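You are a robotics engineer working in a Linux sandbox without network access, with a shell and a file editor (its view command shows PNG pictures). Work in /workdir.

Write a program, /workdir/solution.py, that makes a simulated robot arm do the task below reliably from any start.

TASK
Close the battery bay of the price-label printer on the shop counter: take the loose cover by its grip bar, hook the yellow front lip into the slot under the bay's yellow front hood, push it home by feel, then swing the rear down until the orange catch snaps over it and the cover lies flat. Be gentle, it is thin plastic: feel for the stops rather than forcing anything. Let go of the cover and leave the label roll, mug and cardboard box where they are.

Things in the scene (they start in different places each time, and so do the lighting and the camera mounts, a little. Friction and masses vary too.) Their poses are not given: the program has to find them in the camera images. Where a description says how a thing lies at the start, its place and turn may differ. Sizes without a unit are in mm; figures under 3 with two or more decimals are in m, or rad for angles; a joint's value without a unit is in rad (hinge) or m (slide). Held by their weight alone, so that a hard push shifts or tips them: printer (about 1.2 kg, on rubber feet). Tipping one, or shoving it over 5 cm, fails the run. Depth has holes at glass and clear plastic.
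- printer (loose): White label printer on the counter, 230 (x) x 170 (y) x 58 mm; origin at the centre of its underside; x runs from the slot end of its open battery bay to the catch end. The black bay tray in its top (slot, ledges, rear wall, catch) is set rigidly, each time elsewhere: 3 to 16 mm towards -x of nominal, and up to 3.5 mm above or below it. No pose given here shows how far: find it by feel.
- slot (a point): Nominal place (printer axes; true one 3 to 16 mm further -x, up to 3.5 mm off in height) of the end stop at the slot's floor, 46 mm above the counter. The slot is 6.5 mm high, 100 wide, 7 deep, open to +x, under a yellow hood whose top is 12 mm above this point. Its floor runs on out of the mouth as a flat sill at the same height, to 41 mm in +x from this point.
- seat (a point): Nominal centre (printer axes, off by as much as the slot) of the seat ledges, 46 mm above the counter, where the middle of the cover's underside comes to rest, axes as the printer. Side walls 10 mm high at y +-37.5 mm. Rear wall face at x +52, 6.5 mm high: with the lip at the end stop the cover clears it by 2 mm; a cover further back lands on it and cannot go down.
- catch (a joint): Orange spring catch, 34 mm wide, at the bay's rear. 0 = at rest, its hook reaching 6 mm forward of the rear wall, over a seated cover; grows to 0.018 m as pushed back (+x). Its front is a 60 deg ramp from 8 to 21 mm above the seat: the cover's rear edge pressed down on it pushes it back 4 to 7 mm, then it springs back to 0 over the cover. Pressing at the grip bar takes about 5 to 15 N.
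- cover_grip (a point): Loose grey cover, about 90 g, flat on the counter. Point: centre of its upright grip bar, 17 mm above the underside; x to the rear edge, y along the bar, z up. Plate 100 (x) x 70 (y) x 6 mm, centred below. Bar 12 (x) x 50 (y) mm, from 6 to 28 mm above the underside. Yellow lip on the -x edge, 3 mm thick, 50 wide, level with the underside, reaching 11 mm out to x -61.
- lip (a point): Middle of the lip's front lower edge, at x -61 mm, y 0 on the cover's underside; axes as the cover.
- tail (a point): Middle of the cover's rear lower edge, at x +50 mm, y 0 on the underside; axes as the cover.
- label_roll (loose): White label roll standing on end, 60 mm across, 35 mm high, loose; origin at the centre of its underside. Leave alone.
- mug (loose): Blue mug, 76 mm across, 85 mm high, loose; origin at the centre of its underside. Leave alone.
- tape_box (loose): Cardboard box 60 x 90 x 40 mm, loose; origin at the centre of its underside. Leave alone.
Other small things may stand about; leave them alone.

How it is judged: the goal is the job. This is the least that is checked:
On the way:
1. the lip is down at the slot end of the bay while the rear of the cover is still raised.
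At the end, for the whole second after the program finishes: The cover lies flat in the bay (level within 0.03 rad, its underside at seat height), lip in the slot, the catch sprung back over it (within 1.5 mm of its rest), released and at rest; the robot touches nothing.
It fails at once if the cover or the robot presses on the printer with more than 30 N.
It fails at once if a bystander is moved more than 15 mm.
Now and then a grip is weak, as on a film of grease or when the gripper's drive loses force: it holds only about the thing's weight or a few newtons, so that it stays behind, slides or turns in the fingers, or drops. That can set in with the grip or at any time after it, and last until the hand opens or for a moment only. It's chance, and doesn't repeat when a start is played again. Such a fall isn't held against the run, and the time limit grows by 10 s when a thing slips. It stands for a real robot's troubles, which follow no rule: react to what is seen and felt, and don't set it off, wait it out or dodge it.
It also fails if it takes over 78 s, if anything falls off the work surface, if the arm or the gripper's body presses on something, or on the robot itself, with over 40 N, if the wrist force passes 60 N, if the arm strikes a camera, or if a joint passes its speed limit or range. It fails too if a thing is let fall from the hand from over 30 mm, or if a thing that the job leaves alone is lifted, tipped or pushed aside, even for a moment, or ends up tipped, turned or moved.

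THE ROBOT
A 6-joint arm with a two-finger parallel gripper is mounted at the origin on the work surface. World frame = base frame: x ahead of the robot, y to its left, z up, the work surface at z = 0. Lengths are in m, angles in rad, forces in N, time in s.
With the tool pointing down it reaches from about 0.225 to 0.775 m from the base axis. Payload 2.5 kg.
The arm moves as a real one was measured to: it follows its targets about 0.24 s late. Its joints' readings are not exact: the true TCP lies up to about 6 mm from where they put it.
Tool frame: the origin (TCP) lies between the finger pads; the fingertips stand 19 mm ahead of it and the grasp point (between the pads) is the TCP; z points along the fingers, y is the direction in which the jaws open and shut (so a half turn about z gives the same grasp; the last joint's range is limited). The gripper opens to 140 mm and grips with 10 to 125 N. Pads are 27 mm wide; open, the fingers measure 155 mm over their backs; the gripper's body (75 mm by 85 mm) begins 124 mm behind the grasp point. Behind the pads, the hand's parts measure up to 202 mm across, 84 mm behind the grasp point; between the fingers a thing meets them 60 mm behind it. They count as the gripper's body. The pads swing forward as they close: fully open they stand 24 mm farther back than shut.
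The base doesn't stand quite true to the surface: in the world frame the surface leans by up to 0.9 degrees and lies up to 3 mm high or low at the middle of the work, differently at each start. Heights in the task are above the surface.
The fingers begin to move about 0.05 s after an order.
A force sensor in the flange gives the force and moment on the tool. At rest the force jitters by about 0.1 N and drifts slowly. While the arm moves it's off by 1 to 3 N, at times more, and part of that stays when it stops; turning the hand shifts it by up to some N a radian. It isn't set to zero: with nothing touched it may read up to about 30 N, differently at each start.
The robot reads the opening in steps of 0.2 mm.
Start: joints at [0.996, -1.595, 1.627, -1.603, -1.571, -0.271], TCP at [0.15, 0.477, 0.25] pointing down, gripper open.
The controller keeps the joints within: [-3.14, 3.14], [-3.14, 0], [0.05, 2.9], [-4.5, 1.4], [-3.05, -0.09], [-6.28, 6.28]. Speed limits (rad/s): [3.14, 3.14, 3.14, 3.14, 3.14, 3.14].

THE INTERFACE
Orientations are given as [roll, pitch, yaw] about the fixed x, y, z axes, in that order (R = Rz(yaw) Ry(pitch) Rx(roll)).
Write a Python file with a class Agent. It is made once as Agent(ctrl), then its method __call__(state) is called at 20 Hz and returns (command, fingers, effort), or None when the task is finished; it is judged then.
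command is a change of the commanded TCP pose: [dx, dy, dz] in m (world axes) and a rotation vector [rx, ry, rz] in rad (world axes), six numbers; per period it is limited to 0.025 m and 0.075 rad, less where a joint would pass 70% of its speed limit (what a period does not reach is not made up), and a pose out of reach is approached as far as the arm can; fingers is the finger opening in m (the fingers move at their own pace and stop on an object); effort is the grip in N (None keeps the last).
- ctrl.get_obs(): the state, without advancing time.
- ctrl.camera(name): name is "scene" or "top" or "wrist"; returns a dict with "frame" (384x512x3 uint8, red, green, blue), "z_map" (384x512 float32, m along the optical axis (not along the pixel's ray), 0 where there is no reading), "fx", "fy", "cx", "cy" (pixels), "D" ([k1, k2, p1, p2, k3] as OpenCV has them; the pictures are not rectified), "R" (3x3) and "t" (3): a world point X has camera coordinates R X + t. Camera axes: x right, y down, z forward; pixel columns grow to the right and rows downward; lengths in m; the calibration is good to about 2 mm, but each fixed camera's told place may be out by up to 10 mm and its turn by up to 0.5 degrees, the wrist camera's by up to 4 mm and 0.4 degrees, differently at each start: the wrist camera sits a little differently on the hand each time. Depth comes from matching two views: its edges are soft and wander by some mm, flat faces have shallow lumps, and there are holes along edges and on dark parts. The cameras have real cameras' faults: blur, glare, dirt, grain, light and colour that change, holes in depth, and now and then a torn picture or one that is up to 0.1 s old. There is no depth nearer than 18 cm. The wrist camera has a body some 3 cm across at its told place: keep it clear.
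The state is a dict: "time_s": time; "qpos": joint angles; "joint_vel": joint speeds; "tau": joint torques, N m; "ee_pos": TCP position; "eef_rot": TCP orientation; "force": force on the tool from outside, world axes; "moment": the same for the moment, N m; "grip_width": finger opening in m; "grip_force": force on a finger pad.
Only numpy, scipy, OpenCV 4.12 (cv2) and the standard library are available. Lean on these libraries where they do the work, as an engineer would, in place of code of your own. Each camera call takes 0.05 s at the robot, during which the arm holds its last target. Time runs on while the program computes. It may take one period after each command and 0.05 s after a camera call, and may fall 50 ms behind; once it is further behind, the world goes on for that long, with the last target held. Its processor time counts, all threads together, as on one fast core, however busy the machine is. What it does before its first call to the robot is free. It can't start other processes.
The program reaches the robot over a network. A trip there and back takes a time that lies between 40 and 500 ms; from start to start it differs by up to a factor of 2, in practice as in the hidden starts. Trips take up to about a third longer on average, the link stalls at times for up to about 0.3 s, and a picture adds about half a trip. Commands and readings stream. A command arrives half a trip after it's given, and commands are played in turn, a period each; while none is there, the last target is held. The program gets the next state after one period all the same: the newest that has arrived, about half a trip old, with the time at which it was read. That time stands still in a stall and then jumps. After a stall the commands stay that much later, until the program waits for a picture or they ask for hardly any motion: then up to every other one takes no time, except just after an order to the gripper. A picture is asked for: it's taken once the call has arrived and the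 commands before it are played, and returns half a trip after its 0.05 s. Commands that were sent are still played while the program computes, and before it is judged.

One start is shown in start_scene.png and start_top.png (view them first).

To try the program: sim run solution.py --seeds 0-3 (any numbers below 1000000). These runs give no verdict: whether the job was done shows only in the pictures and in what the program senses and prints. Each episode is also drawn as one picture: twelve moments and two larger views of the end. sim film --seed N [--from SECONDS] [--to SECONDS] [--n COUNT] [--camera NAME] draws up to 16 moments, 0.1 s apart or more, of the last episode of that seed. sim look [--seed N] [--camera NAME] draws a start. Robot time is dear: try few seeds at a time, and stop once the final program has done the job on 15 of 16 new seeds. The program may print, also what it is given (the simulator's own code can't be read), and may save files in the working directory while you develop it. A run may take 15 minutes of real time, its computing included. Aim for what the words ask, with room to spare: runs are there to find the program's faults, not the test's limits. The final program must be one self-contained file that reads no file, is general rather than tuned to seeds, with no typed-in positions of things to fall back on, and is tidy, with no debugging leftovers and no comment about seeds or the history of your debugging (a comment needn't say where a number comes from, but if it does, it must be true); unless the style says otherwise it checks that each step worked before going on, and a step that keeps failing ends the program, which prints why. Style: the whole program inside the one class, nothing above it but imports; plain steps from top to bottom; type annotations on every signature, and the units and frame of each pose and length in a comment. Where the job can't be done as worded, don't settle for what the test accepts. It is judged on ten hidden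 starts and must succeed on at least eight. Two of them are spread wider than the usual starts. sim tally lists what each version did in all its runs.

View /workdir/start_scene.png

View /workdir/start_top.png

```bash
cd /workdir; ls -la; sim --help; sim run --help; sim look --help; sim film --help; nproc; python3 -V
```

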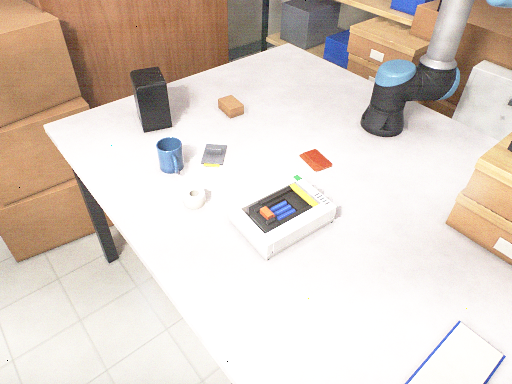

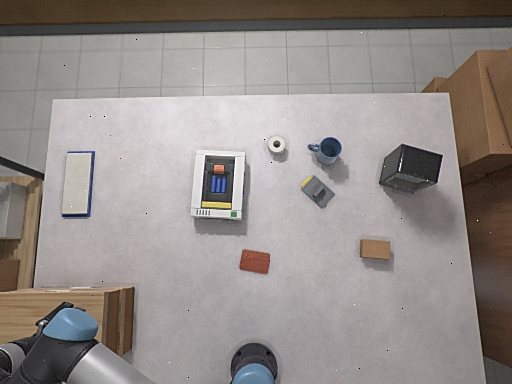

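```text
total 560
drwxr-xr-x  3 agent agent   4096 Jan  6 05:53 .
drwxr-xr-x 23 root  root    4096 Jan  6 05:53 ..
drwxr-xr-x  2 agent agent   4096 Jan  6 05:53 pics
-rw-r--r--  1 agent agent 288264 Jan  1  1970 start_scene.png
-rw-r--r--  1 agent agent 268223 Jan  1  1970 start_top.png
usage: sim [-h] {run,look,film,tally} ...

positional arguments:
  {run,look,film,tally}

options:
  -h, --help            show this help message and exit
usage: sim run [-h] [--seeds SEEDS] [--film] program

positional arguments:
  program

options:
  -h, --help     show this help message and exit
  --seeds SEEDS
  --film
usage: sim look [-h] [--seed SEED] [--camera CAMERA]

options:
  -h, --help       show this help message and exit
  --seed SEED
  --camera CAMERA
usage: sim film [-h] [--seed SEED] [--from START] [--to STOP] [--n N]
                [--camera CAMERA]

options:
  -h, --help       show this help message and exit
  --seed SEED
  --from START
  --to STOP
  --n N
  --camera CAMERA
4
Python 3.13.15
```

```bash
cd /workdir; for s in 1 2 3 4 5 6; do sim look --seed $s --camera top; done; sim look --seed 1 --camera wrist; ls pics; sim tally
```

```text
picture: /workdir/pics/look_1.png
picture: /workdir/pics/look_2.png
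picture: /workdir/pics/look_3.png
picture: /workdir/pics/look_4.png
picture: /workdir/pics/look_5.png
picture: /workdir/pics/look_6.png
picture: /workdir/pics/look_7.png
look_1.png
look_2.png
look_3.png
look_4.png
look_5.png
look_6.png
look_7.png
no runs yet
```

```bash
cd /workdir; python3 -c "
import cv2,numpy as np
im=[cv2.imread(f'pics/look_{i}.png') for i in range(1,8)]
print([i.shape for i in im])
cv2.imwrite('m.png',np.vstack([np.hstack(im[:3]),np.hstack(im[3:6])]))"
```

View /workdir/m.png

View /workdir/pics/look_7.png

```text
[(384, 512, 3), (384, 512, 3), (384, 512, 3), (384, 512, 3), (384, 512, 3), (384, 512, 3), (384, 512, 3)]
```

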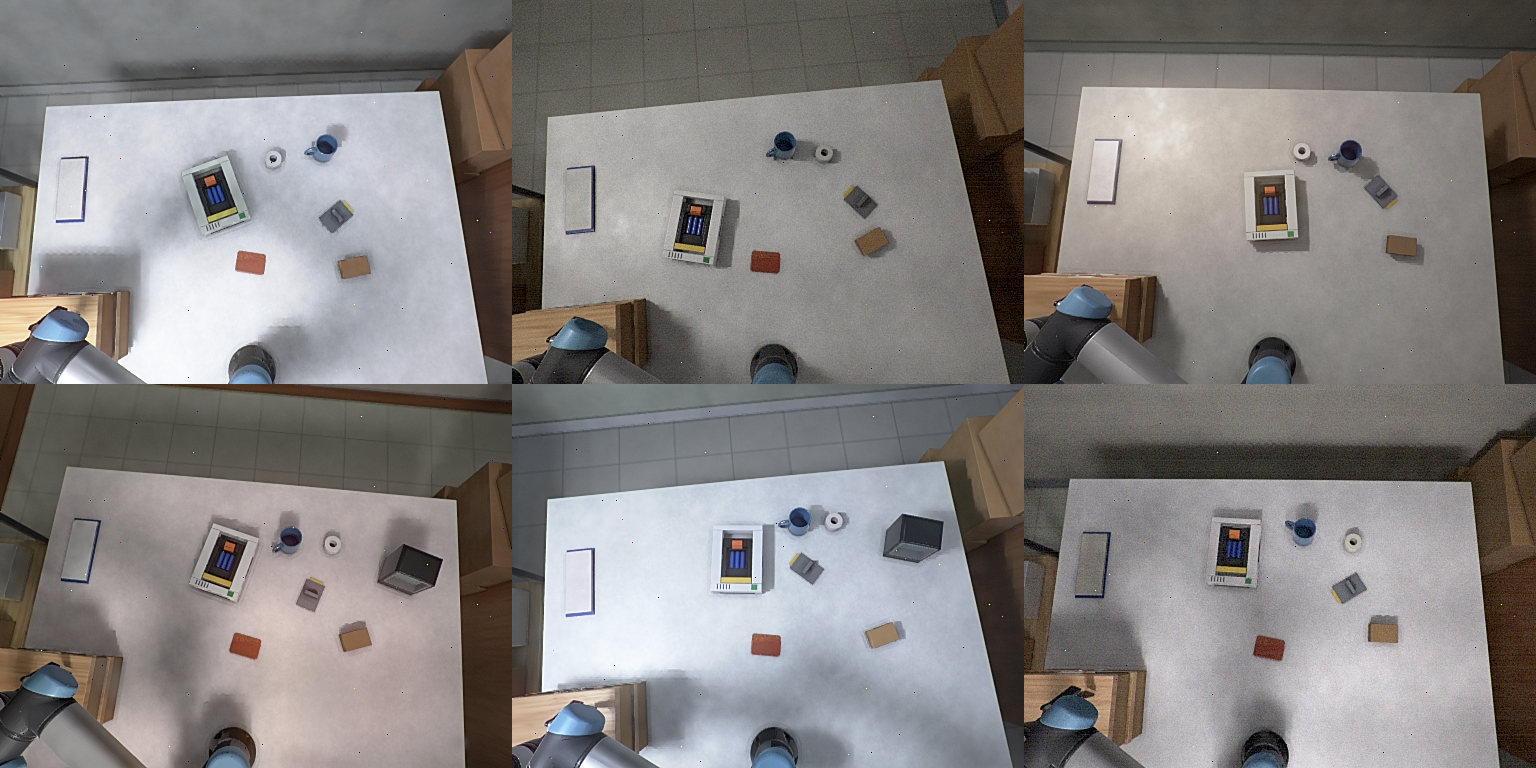

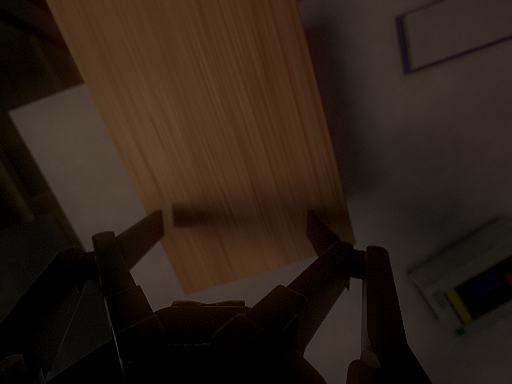

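```bash
cd /workdir; mkdir -p d; cat > probe0.py <<'E'
import numpy as np, pickle, time
from scipy.spatial.transform import Rotation as Ro
class Agent:
    def __init__(s, ctrl):
        s.c=ctrl; s.g=s.run(); s.log=[]; s.pics=[]; s.f=0.14
    def __call__(s, st):
        s.st=st
        r=next(s.g,None)
        s.log.append((dict(st),s.p.copy()))
        if r is None: pickle.dump((s.log,s.pics),open(f'd/p0_{int(time.time()*10)}.pkl','wb'))
        return r
    def move(s,p,R,T):
        p0,R0=s.p.copy(),s.R; rv=(R*R0.inv()).as_rotvec(); n=int(T*20); a0=0
        for i in range(1,n+1):
            u=i/n; a=u*u*(3-2*u); d=np.r_[(p-p0)*(a-a0),rv*(a-a0)]; a0=a; s.p=p0+(p-p0)*a
            yield d,s.f,None
        s.R=R
    def wait(s,T):
        for i in range(int(T*20)): yield np.zeros(6),s.f,None
    def snap(s,n):
        s.pics.append((n,s.c.camera(n),s.c.get_obs()))
    def run(s):
        s.p=np.array(s.st['ee_pos']); s.R=Ro.from_euler('xyz',s.st['eef_rot']); print(s.st)
        for n in ('top','scene','wrist'): s.snap(n); print(s.c.get_obs()['time_s'])
        D=lambda y:Ro.from_euler('xyz',[np.pi,0,y])
        yield from s.move(np.array([.42,.12,.22]),s.R,1.8)
        yield from s.wait(1.2)
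        s.snap('wrist')
        yield from s.move(np.array([.45,-.2,.15]),s.R,1.8)
        yield from s.wait(1.2)
        s.snap('wrist')
        s.f=.03
        yield from s.wait(1.5)
        s.snap('wrist')
E
sim run probe0.py --seeds 0-1; ls d pics
```

```text
seed 0: ran (11.57 s)
  peaks (forces smoothed over 0.04 s; joint_speed as a share of its limit): {'wrist_N': 0.88, 'joint_speed': 0.29}
  printed:
    {'time_s': 0.0, 'qpos': array([ 0.9957  , -1.5945  ,  1.6272  , -1.6035  , -1.5708  , -0.271308]), 'joint_vel': array([ 0.00067411, -0.00029688, -0.00089131, -0.0008038 , -0.00013715,
           -0.00036659]), 'tau': array([-2.30171350e-03, -2.30454642e+01, -2.36727353e+01, -2.61414058e+00,
           -3.33340302e-03,  1.51016590e-03]), 'ee_pos': array([0.14957048, 0.47711328, 0.25019886]), 'eef_rot': array([ 3.14158813e+00, -2.55445470e-06,  1.26700800e+00]), 'force': array([ 2.94527907,  4.81158119, -8.00522422]), 'moment': array([ 0.12182582, -0.16684448, -0.05489478]), 'grip_force': 0.0, 'grip_width': 0.140008}
    0.325
    0.7667
    1.2167
seed 1: ran (10.58 s)
  peaks (forces smoothed over 0.04 s; joint_speed as a share of its limit): {'wrist_N': 0.88, 'joint_speed': 0.29}
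  printed:
    {'time_s': 0.0, 'qpos': array([ 0.9957  , -1.5945  ,  1.6272  , -1.6035  , -1.5708  , -0.271296]), 'joint_vel': array([-1.52176844e-04,  2.24826909e-04, -1.12284146e-03,  9.60054915e-06,
            1.60640275e-03,  9.66347125e-04]), 'tau': array([-3.54465612e-01, -2.24341394e+01, -2.37094247e+01, -2.64122921e+00,
           -8.77767480e-03,  3.59430906e-03]), 'ee_pos': array([0.14957048, 0.47711328, 0.25019886]), 'eef_rot': array([ 3.14158813e+00, -2.55450898e-06,  1.26699600e+00]), 'force': array([ 0.48189892, -5.19252096, -2.08059232]), 'moment': array([-0.05039076,  0.02078282, -0.05391023]), 'grip_force': 0.0, 'grip_width': 0.140008}
    0.2083
    0.5083
    0.8
seed 0 drawn, picture: /workdir/pics/film_2_0.png
seed 1 drawn, picture: /workdir/pics/film_2_1.png
2 run
d:
p0_17992149604.pkl
p0_17992149618.pkl

pics:
film_2_0.png
film_2_1.png
look_1.png
look_2.png
look_3.png
look_4.png
look_5.png
look_6.png
look_7.png
```

```bash
cd /workdir; cat > v.py <<'E'
import pickle,glob,cv2,numpy as np
from scipy.spatial.transform import Rotation as Ro
np.set_printoptions(precision=4,suppress=True,linewidth=200)
rows=[]
for f in sorted(glob.glob('d/p0*')):
    log,pics=pickle.load(open(f,'rb'))
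    for n,c,st in pics:
        print(n,c['fx'],c['fy'],c['cx'],c['cy'],c['D'],-c['R'].T@c['t'],c['R'][2])
        if n=='wrist':
            Rt=Ro.from_euler('xyz',st['eef_rot']).as_matrix()
            print('  in tool',Rt.T@(-c['R'].T@c['t']-st['ee_pos']),(Rt.T@c['R'].T).ravel())
    w=[c for n,c,st in pics if n=='wrist'][1:]
    rows.append(np.hstack([c['frame'][...,::-1] for c in w]))
    rows.append(np.hstack([cv2.applyColorMap(np.clip(c['z_map']*500,0,255).astype('u1'),cv2.COLORMAP_JET) for c in w]))
    for st,p in log[::4]: print(round(st['time_s'],2),p,st['ee_pos']-p,st['force'],st['grip_width'])
cv2.imwrite('m.png',np.vstack(rows))
E
python3 v.py
```

View /workdir/m.png

View /workdir/pics/film_2_0.png

```text
top 347.904 347.456 258.196 191.476 [-0.0541  0.0611 -0.001  -0.0001 -0.0206] [ 0.3272 -0.0338  1.1971] [ 0.2025  0.0025 -0.9793]
scene 391.672 391.672 253.02800000000002 173.652 [0. 0. 0. 0. 0.] [1.1249 0.5821 0.7611] [-0.5142 -0.5524 -0.6561]
wrist 214.81066666666666 214.81066666666666 255.5 191.5 [0. 0. 0. 0. 0.] [0.1891 0.5439 0.456 ] [-0.067  -0.2153 -0.9742]
  in tool [ 0.0756  0.0177 -0.2058] [ 0.0001 -0.9742 -0.2255  1.     -0.      0.0005 -0.0005 -0.2255  0.9742]
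wrist 214.81066666666666 214.81066666666666 255.5 191.5 [0. 0. 0. 0. 0.] [0.4595 0.1868 0.4258] [-0.067  -0.2153 -0.9742]
  in tool [ 0.0756  0.0177 -0.2058] [ 0.0001 -0.9742 -0.2255  1.     -0.      0.0005 -0.0005 -0.2255  0.9742]
wrist 214.81066666666666 214.81066666666666 255.5 191.5 [0. 0. 0. 0. 0.] [ 0.4895 -0.1332  0.3558] [-0.067  -0.2153 -0.9742]
  in tool [ 0.0756  0.0178 -0.2058] [ 0.0001 -0.9742 -0.2255  1.     -0.      0.0005 -0.0005 -0.2255  0.9742]
wrist 214.81066666666666 214.81066666666666 255.5 191.5 [0. 0. 0. 0. 0.] [ 0.4895 -0.1332  0.3558] [-0.067  -0.2153 -0.9742]
  in tool [ 0.0756  0.0177 -0.2058] [ 0.0001 -0.9742 -0.2255  1.     -0.      0.0005 -0.0005 -0.2255  0.9742]
0.0 [0.1502 0.4763 0.2501] [-0.0006  0.0008  0.0001] [ 0.4819 -5.1925 -2.0806] 0.140008
1.0 [0.1638 0.4584 0.2486] [-0.0142  0.0188  0.0016] [ 0.4029 -5.2207 -1.7002] 0.140008
1.2 [0.1918 0.4213 0.2455] [-0.0406  0.0537  0.0045] [ 0.0182 -3.7733 -1.7703] 0.140008
1.4 [0.2299 0.371  0.2412] [-0.0668  0.0887  0.0075] [ 0.5342 -4.2574 -2.1708] 0.140008
1.6 [0.2735 0.3134 0.2364] [-0.0851  0.1141  0.0099] [-0.3474 -3.2289 -2.9767] 0.140008
1.79 [0.3183 0.2543 0.2314] [-0.1006  0.1352  0.0117] [-1.6644 -2.5852 -1.7101] 0.140008
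2.0 [0.3597 0.1996 0.2267] [-0.1013  0.1377  0.0119] [ 0.5931 -4.0247 -2.3285] 0.140008
2.18 [0.3933 0.1553 0.223 ] [-0.095   0.1304  0.0111] [ 1.0183 -3.7669 -2.5556] 0.140008
2.4 [0.4147 0.127  0.2206] [-0.0709  0.0985  0.0082] [ 0.9175 -5.233  -1.2056] 0.140008
2.6 [0.42 0.12 0.22] [-0.0405  0.0572  0.0048] [ 0.3603 -4.2761 -2.3293] 0.140008
2.8 [0.42 0.12 0.22] [-0.0152  0.0221  0.0018] [ 0.9518 -4.9851 -1.6484] 0.140008
3.0 [0.42 0.12 0.22] [-0.0037  0.0054  0.0004] [ 0.0591 -5.1742 -2.2645] 0.140008
3.18 [0.42 0.12 0.22] [-0.0009  0.0013  0.0001] [ 0.6521 -4.0968 -2.174 ] 0.140008
3.4 [0.42 0.12 0.22] [-0.0001  0.0002  0.    ] [ 0.1256 -4.2988 -1.518 ] 0.140008
3.6 [0.42 0.12 0.22] [-0.  0.  0.] [ 0.6252 -3.8916 -2.4849] 0.140008
3.8 [0.4201 0.1193 0.2198] [-0.0001  0.0007  0.0002] [ 0.6982 -3.8109 -2.4227] 0.140008
4.3 [0.4216 0.1032 0.2163] [-0.0016  0.0168  0.0037] [ 0.0614 -3.6934 -2.3453] 0.140008
4.5 [0.4247 0.07   0.2091] [-0.0045  0.0484  0.0106] [ 0.9927 -4.2458 -1.5501] 0.140008
4.69 [0.4289 0.025  0.1992] [-0.0076  0.082   0.0179] [ 1.0873 -4.3595 -2.3838] 0.140008
4.88 [ 0.4338 -0.0267  0.1879] [-0.0096  0.1077  0.0236] [ 0.6326 -4.3922 -1.8275] 0.140008
5.1 [ 0.4387 -0.0796  0.1763] [-0.0099  0.1171  0.0256] [ 1.4205 -3.0204 -2.1023] 0.140008
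5.3 [ 0.4433 -0.1286  0.1656] [-0.0095  0.1173  0.0257] [ 0.0618 -4.7832 -1.3385] 0.140008
5.48 [ 0.447  -0.1684  0.1569] [-0.0086  0.1097  0.024 ] [ 0.5285 -3.7603 -2.0455] 0.140008
5.69 [ 0.4494 -0.1937  0.1514] [-0.0063  0.0832  0.0183] [ 0.5262 -5.1383 -2.7772] 0.140008
5.89 [ 0.45 -0.2   0.15] [-0.0034  0.0471  0.0104] [ 0.477  -4.4489 -2.8856] 0.140008
6.1 [ 0.45 -0.2   0.15] [-0.0011  0.0164  0.0036] [ 0.0784 -4.4223 -2.7833] 0.140008
6.29 [ 0.45 -0.2   0.15] [-0.0003  0.0041  0.0009] [ 0.2184 -4.1104 -2.5419] 0.140008
6.49 [ 0.45 -0.2   0.15] [-0.0001  0.0008  0.0002] [ 1.102  -4.7042 -2.5767] 0.140008
6.7 [ 0.45 -0.2   0.15] [-0.      0.0002  0.    ] [ 1.163  -4.2293 -1.9742] 0.140008
6.9 [ 0.45 -0.2   0.15] [-0.  0.  0.] [ 1.2215 -3.9742 -2.096 ] 0.140008
7.1 [ 0.45 -0.2   0.15] [-0.  0.  0.] [ 1.4987 -4.1719 -2.1121] 0.140008
7.61 [ 0.45 -0.2   0.15] [-0. -0.  0.] [ 1.3411 -3.872  -1.8099] 0.140008
7.81 [ 0.45 -0.2   0.15] [-0.  0. -0.] [ 1.9364 -4.0541 -2.2802] 0.09477200000000001
8.0 [ 0.45 -0.2   0.15] [-0.  0. -0.] [ 1.6608 -3.9697 -1.5865] 0.046784
8.21 [ 0.45 -0.2   0.15] [-0.  0. -0.] [ 1.4327 -4.145  -1.9139] 0.029928
8.4 [ 0.45 -0.2   0.15] [0. 0. 0.] [ 1.8953 -4.1608 -1.6417] 0.029928
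8.61 [ 0.45 -0.2   0.15] [ 0. -0.  0.] [ 1.6593 -4.1578 -1.5094] 0.029928
8.81 [ 0.45 -0.2   0.15] [-0. -0.  0.] [ 1.7287 -3.7944 -1.5953] 0.029928
top 347.904 347.456 258.196 191.476 [-0.0541  0.0611 -0.001  -0.0001 -0.0206] [ 0.3351 -0.0567  1.179 ] [ 0.2062  0.0047 -0.9785]
scene 391.672 391.672 253.02800000000002 173.652 [0. 0. 0. 0. 0.] [1.1111 0.5949 0.8187] [-0.4922 -0.5527 -0.6726]
wrist 214.81066666666666 214.81066666666666 255.5 191.5 [0. 0. 0. 0. 0.] [0.1891 0.5439 0.456 ] [-0.067  -0.2153 -0.9742]
  in tool [ 0.0756  0.0177 -0.2058] [ 0.0001 -0.9742 -0.2255  1.     -0.      0.0005 -0.0005 -0.2255  0.9742]
wrist 214.81066666666666 214.81066666666666 255.5 191.5 [0. 0. 0. 0. 0.] [0.4595 0.1868 0.4258] [-0.067  -0.2153 -0.9742]
  in tool [ 0.0756  0.0177 -0.2058] [ 0.0001 -0.9742 -0.2255  1.     -0.      0.0005 -0.0005 -0.2255  0.9742]
wrist 214.81066666666666 214.81066666666666 255.5 191.5 [0. 0. 0. 0. 0.] [ 0.4895 -0.1332  0.3558] [-0.067  -0.2153 -0.9742]
  in tool [ 0.0756  0.0177 -0.2058] [ 0.0001 -0.9742 -0.2255  1.     -0.      0.0005 -0.0005 -0.2255  0.9742]
wrist 214.81066666666666 214.81066666666666 255.5 191.5 [0. 0. 0. 0. 0.] [ 0.4895 -0.1332  0.3558] [-0.067  -0.2153 -0.9742]
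  in tool [ 0.0756  0.0177 -0.2058] [ 0.0001 -0.9742 -0.2255  1.     -0.      0.0005 -0.0005 -0.2255  0.9742]
0.0 [0.1502 0.4763 0.2501] [-0.0006  0.0008  0.0001] [ 2.9453  4.8116 -8.0052] 0.140008
1.4 [0.1638 0.4584 0.2486] [-0.0142  0.0188  0.0016] [ 3.1574  4.8069 -8.1168] 0.140008
1.58 [0.1918 0.4213 0.2455] [-0.0422  0.0557  0.0047] [ 3.265   5.1762 -7.8328] 0.140008
1.82 [0.2299 0.371  0.2412] [-0.0753  0.0996  0.0084] [ 2.3751  5.8464 -8.7471] 0.140008
2.0 [0.2735 0.3134 0.2364] [-0.1034  0.1373  0.0117] [ 1.4306  5.9406 -8.5809] 0.140008
2.21 [0.3183 0.2543 0.2314] [-0.1178  0.1577  0.0136] [-0.2597  5.9208 -8.1436] 0.140008
2.42 [0.3597 0.1996 0.2267] [-0.1208  0.1631  0.0141] [ 2.5007  5.798  -8.2077] 0.140008
2.61 [0.3933 0.1553 0.223 ] [-0.1133  0.1544  0.0132] [ 2.5806  4.888  -8.3835] 0.140008
2.81 [0.4147 0.127  0.2206] [-0.0913  0.1257  0.0106] [ 2.5828  5.1057 -8.8845] 0.140008
2.99 [0.42 0.12 0.22] [-0.0603  0.0842  0.007 ] [ 2.3379  3.9642 -8.4089] 0.140008
3.2 [0.42 0.12 0.22] [-0.0274  0.0391  0.0033] [ 2.0756  4.3745 -8.4845] 0.140008
3.41 [0.42 0.12 0.22] [-0.0077  0.0114  0.0009] [ 1.6195  4.6037 -8.466 ] 0.140008
3.62 [0.42 0.12 0.22] [-0.0016  0.0023  0.0002] [ 2.2279  4.5172 -9.3097] 0.140008
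3.82 [0.42 0.12 0.22] [-0.0003  0.0005  0.    ] [ 2.8738  5.1956 -8.4278] 0.140008
4.01 [0.42 0.12 0.22] [-0.0001  0.0001  0.    ] [ 2.2578  5.6327 -8.3427] 0.140008
4.22 [0.4201 0.1193 0.2198] [-0.0001  0.0007  0.0002] [ 2.5235  5.7143 -8.0082] 0.140008
4.89 [0.4216 0.1032 0.2163] [-0.0016  0.0168  0.0037] [ 2.273   5.5846 -8.7263] 0.140008
5.1 [0.4247 0.07   0.2091] [-0.0047  0.0499  0.0109] [ 1.8788  5.5783 -8.498 ] 0.140008
5.29 [0.4289 0.025  0.1992] [-0.0084  0.0898  0.0197] [ 2.772   5.9101 -8.1161] 0.140008
5.5 [ 0.4338 -0.0267  0.1879] [-0.011   0.1207  0.0264] [ 1.8216  5.5916 -8.6208] 0.140008
5.69 [ 0.4387 -0.0796  0.1763] [-0.0124  0.1405  0.0308] [ 2.6396  5.3593 -7.4306] 0.140008
5.9 [ 0.4433 -0.1286  0.1656] [-0.0123  0.1439  0.0314] [ 1.6139  3.8711 -6.9647] 0.140008
6.09 [ 0.447  -0.1684  0.1569] [-0.0111  0.1355  0.0297] [ 3.3307  5.7611 -8.8891] 0.140008
6.3 [ 0.4494 -0.1937  0.1514] [-0.0085  0.1074  0.0236] [ 1.2057  4.5517 -8.0176] 0.140008
6.49 [ 0.45 -0.2   0.15] [-0.0052  0.0689  0.0152] [ 1.5886  5.0369 -8.9755] 0.140008
6.69 [ 0.45 -0.2   0.15] [-0.0022  0.0316  0.007 ] [ 4.3357  5.153  -8.1014] 0.140008
6.88 [ 0.45 -0.2   0.15] [-0.0006  0.0099  0.0021] [ 3.3877  5.1308 -7.4341] 0.140008
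7.08 [ 0.45 -0.2   0.15] [-0.0002  0.0021  0.0004] [ 2.7492  5.3725 -8.3488] 0.140008
7.28 [ 0.45 -0.2   0.15] [-0.      0.0005  0.0001] [ 3.2041  5.9394 -8.6652] 0.140008
7.49 [ 0.45 -0.2   0.15] [-0.      0.0001  0.    ] [ 3.0916  5.4061 -8.4448] 0.140008
7.7 [ 0.45 -0.2   0.15] [-0.  0. -0.] [ 3.2286  5.415  -8.3732] 0.140008
8.38 [ 0.45 -0.2   0.15] [ 0. -0.  0.] [ 3.6005  5.7089 -9.116 ] 0.140008
8.57 [ 0.45 -0.2   0.15] [ 0. -0.  0.] [ 3.567   5.7952 -8.739 ] 0.12384
8.77 [ 0.45 -0.2   0.15] [-0.  0. -0.] [ 3.4036  5.645  -8.7825] 0.07396
8.97 [ 0.45 -0.2   0.15] [0. 0. 0.] [ 3.1928  5.567  -8.3738] 0.030272
9.17 [ 0.45 -0.2   0.15] [ 0.  0. -0.] [ 3.2957  5.58   -8.367 ] 0.029928
9.37 [ 0.45 -0.2   0.15] [0. 0. 0.] [ 3.6465  5.4242 -8.6256] 0.029928
9.56 [ 0.45 -0.2   0.15] [-0.  0. -0.] [ 3.5377  5.9413 -8.2924] 0.029928
```

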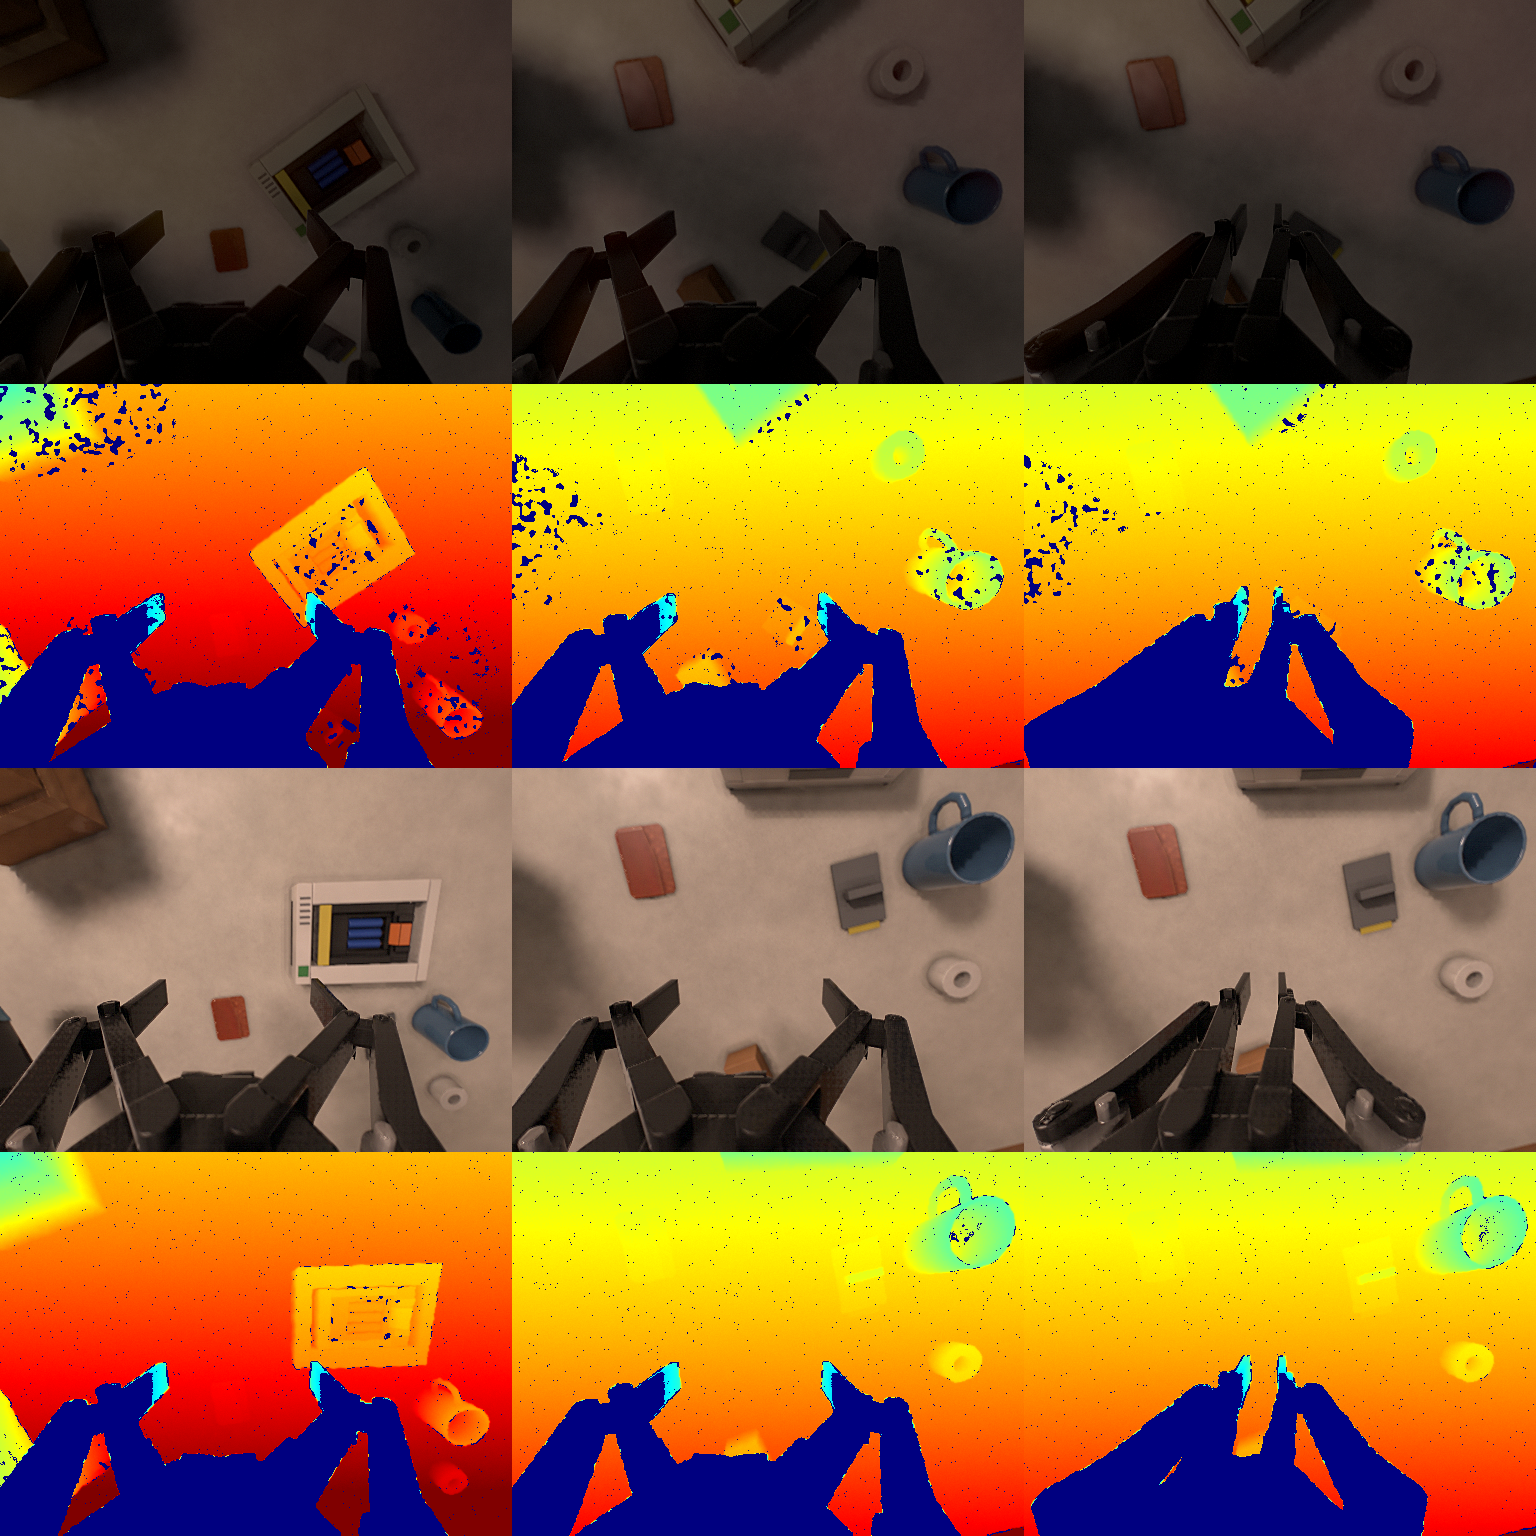

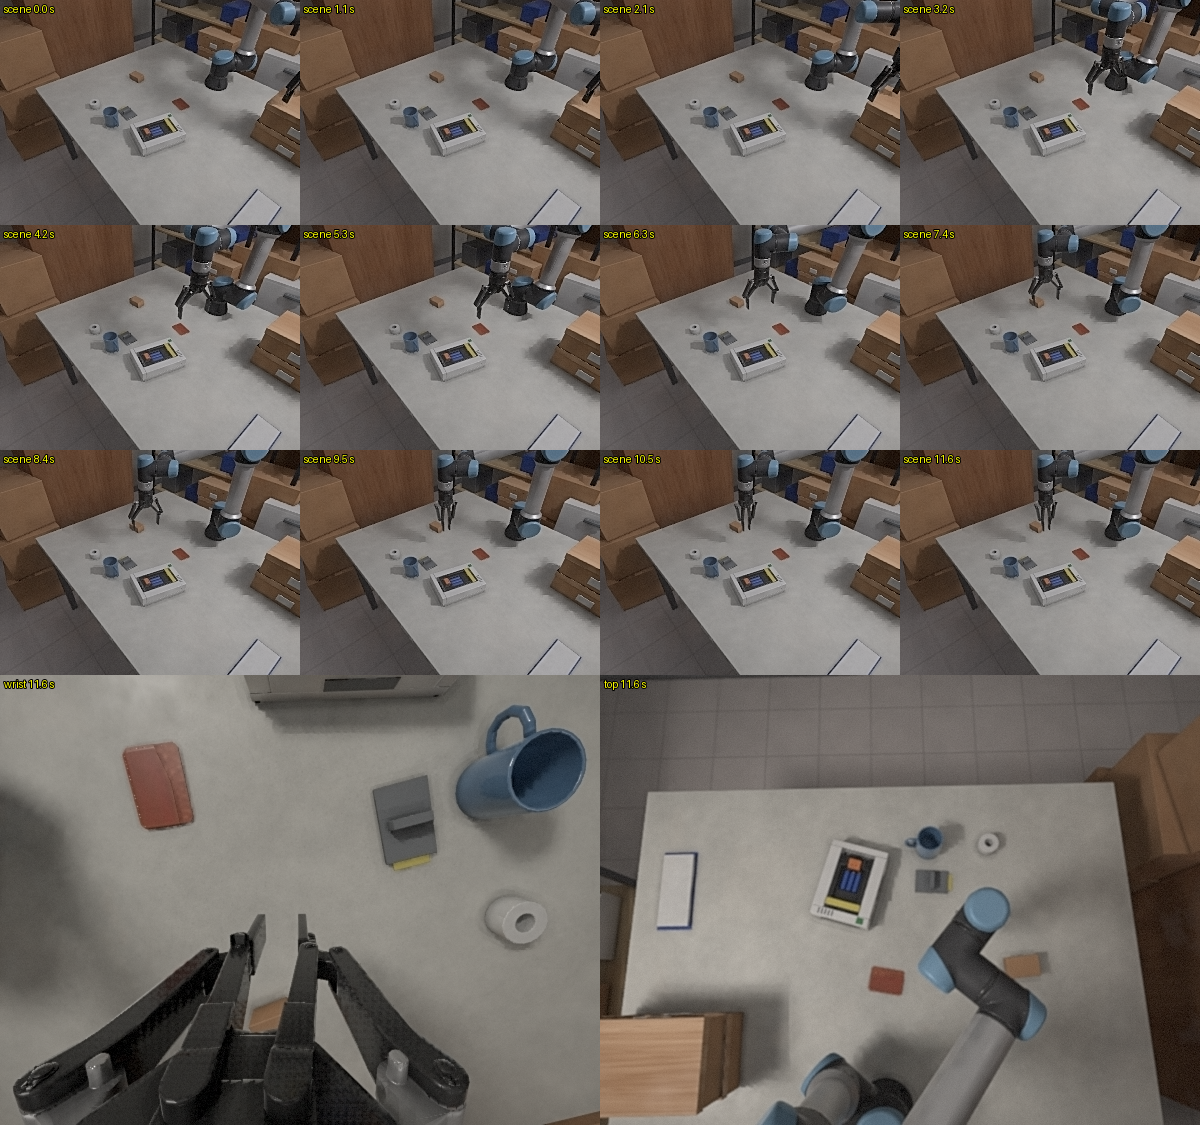

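```bash
cd /workdir; cat > v.py <<'E'
import pickle,glob,cv2,numpy as np
rows=[]
fs=sorted(glob.glob('d/p0*'))
def crop(c,x,y,r,s):
    im=c['frame'].astype('f4'); im=im/np.median(im[60:200,150:400].reshape(-1,3),0)*150
    return cv2.resize(np.clip(im[y-r:y+r,x-r:x+r,::-1],0,255).astype('u1'),(s,s),interpolation=cv2.INTER_CUBIC)
a=pickle.load(open(fs[0],'rb'))[1]; b=pickle.load(open(fs[1],'rb'))[1]
cv2.imwrite('m.png',np.vstack([np.hstack([crop(a[3][1],330,165,85,520),crop(a[4][1],285,240,50,520),crop(a[0][1],280,200,100,520)]),np.hstack([crop(b[3][1],365,165,85,520),crop(b[4][1],350,125,50,520),crop(b[0][1],260,200,100,520)])]))
E
python3 v.py
```

View /workdir/m.png

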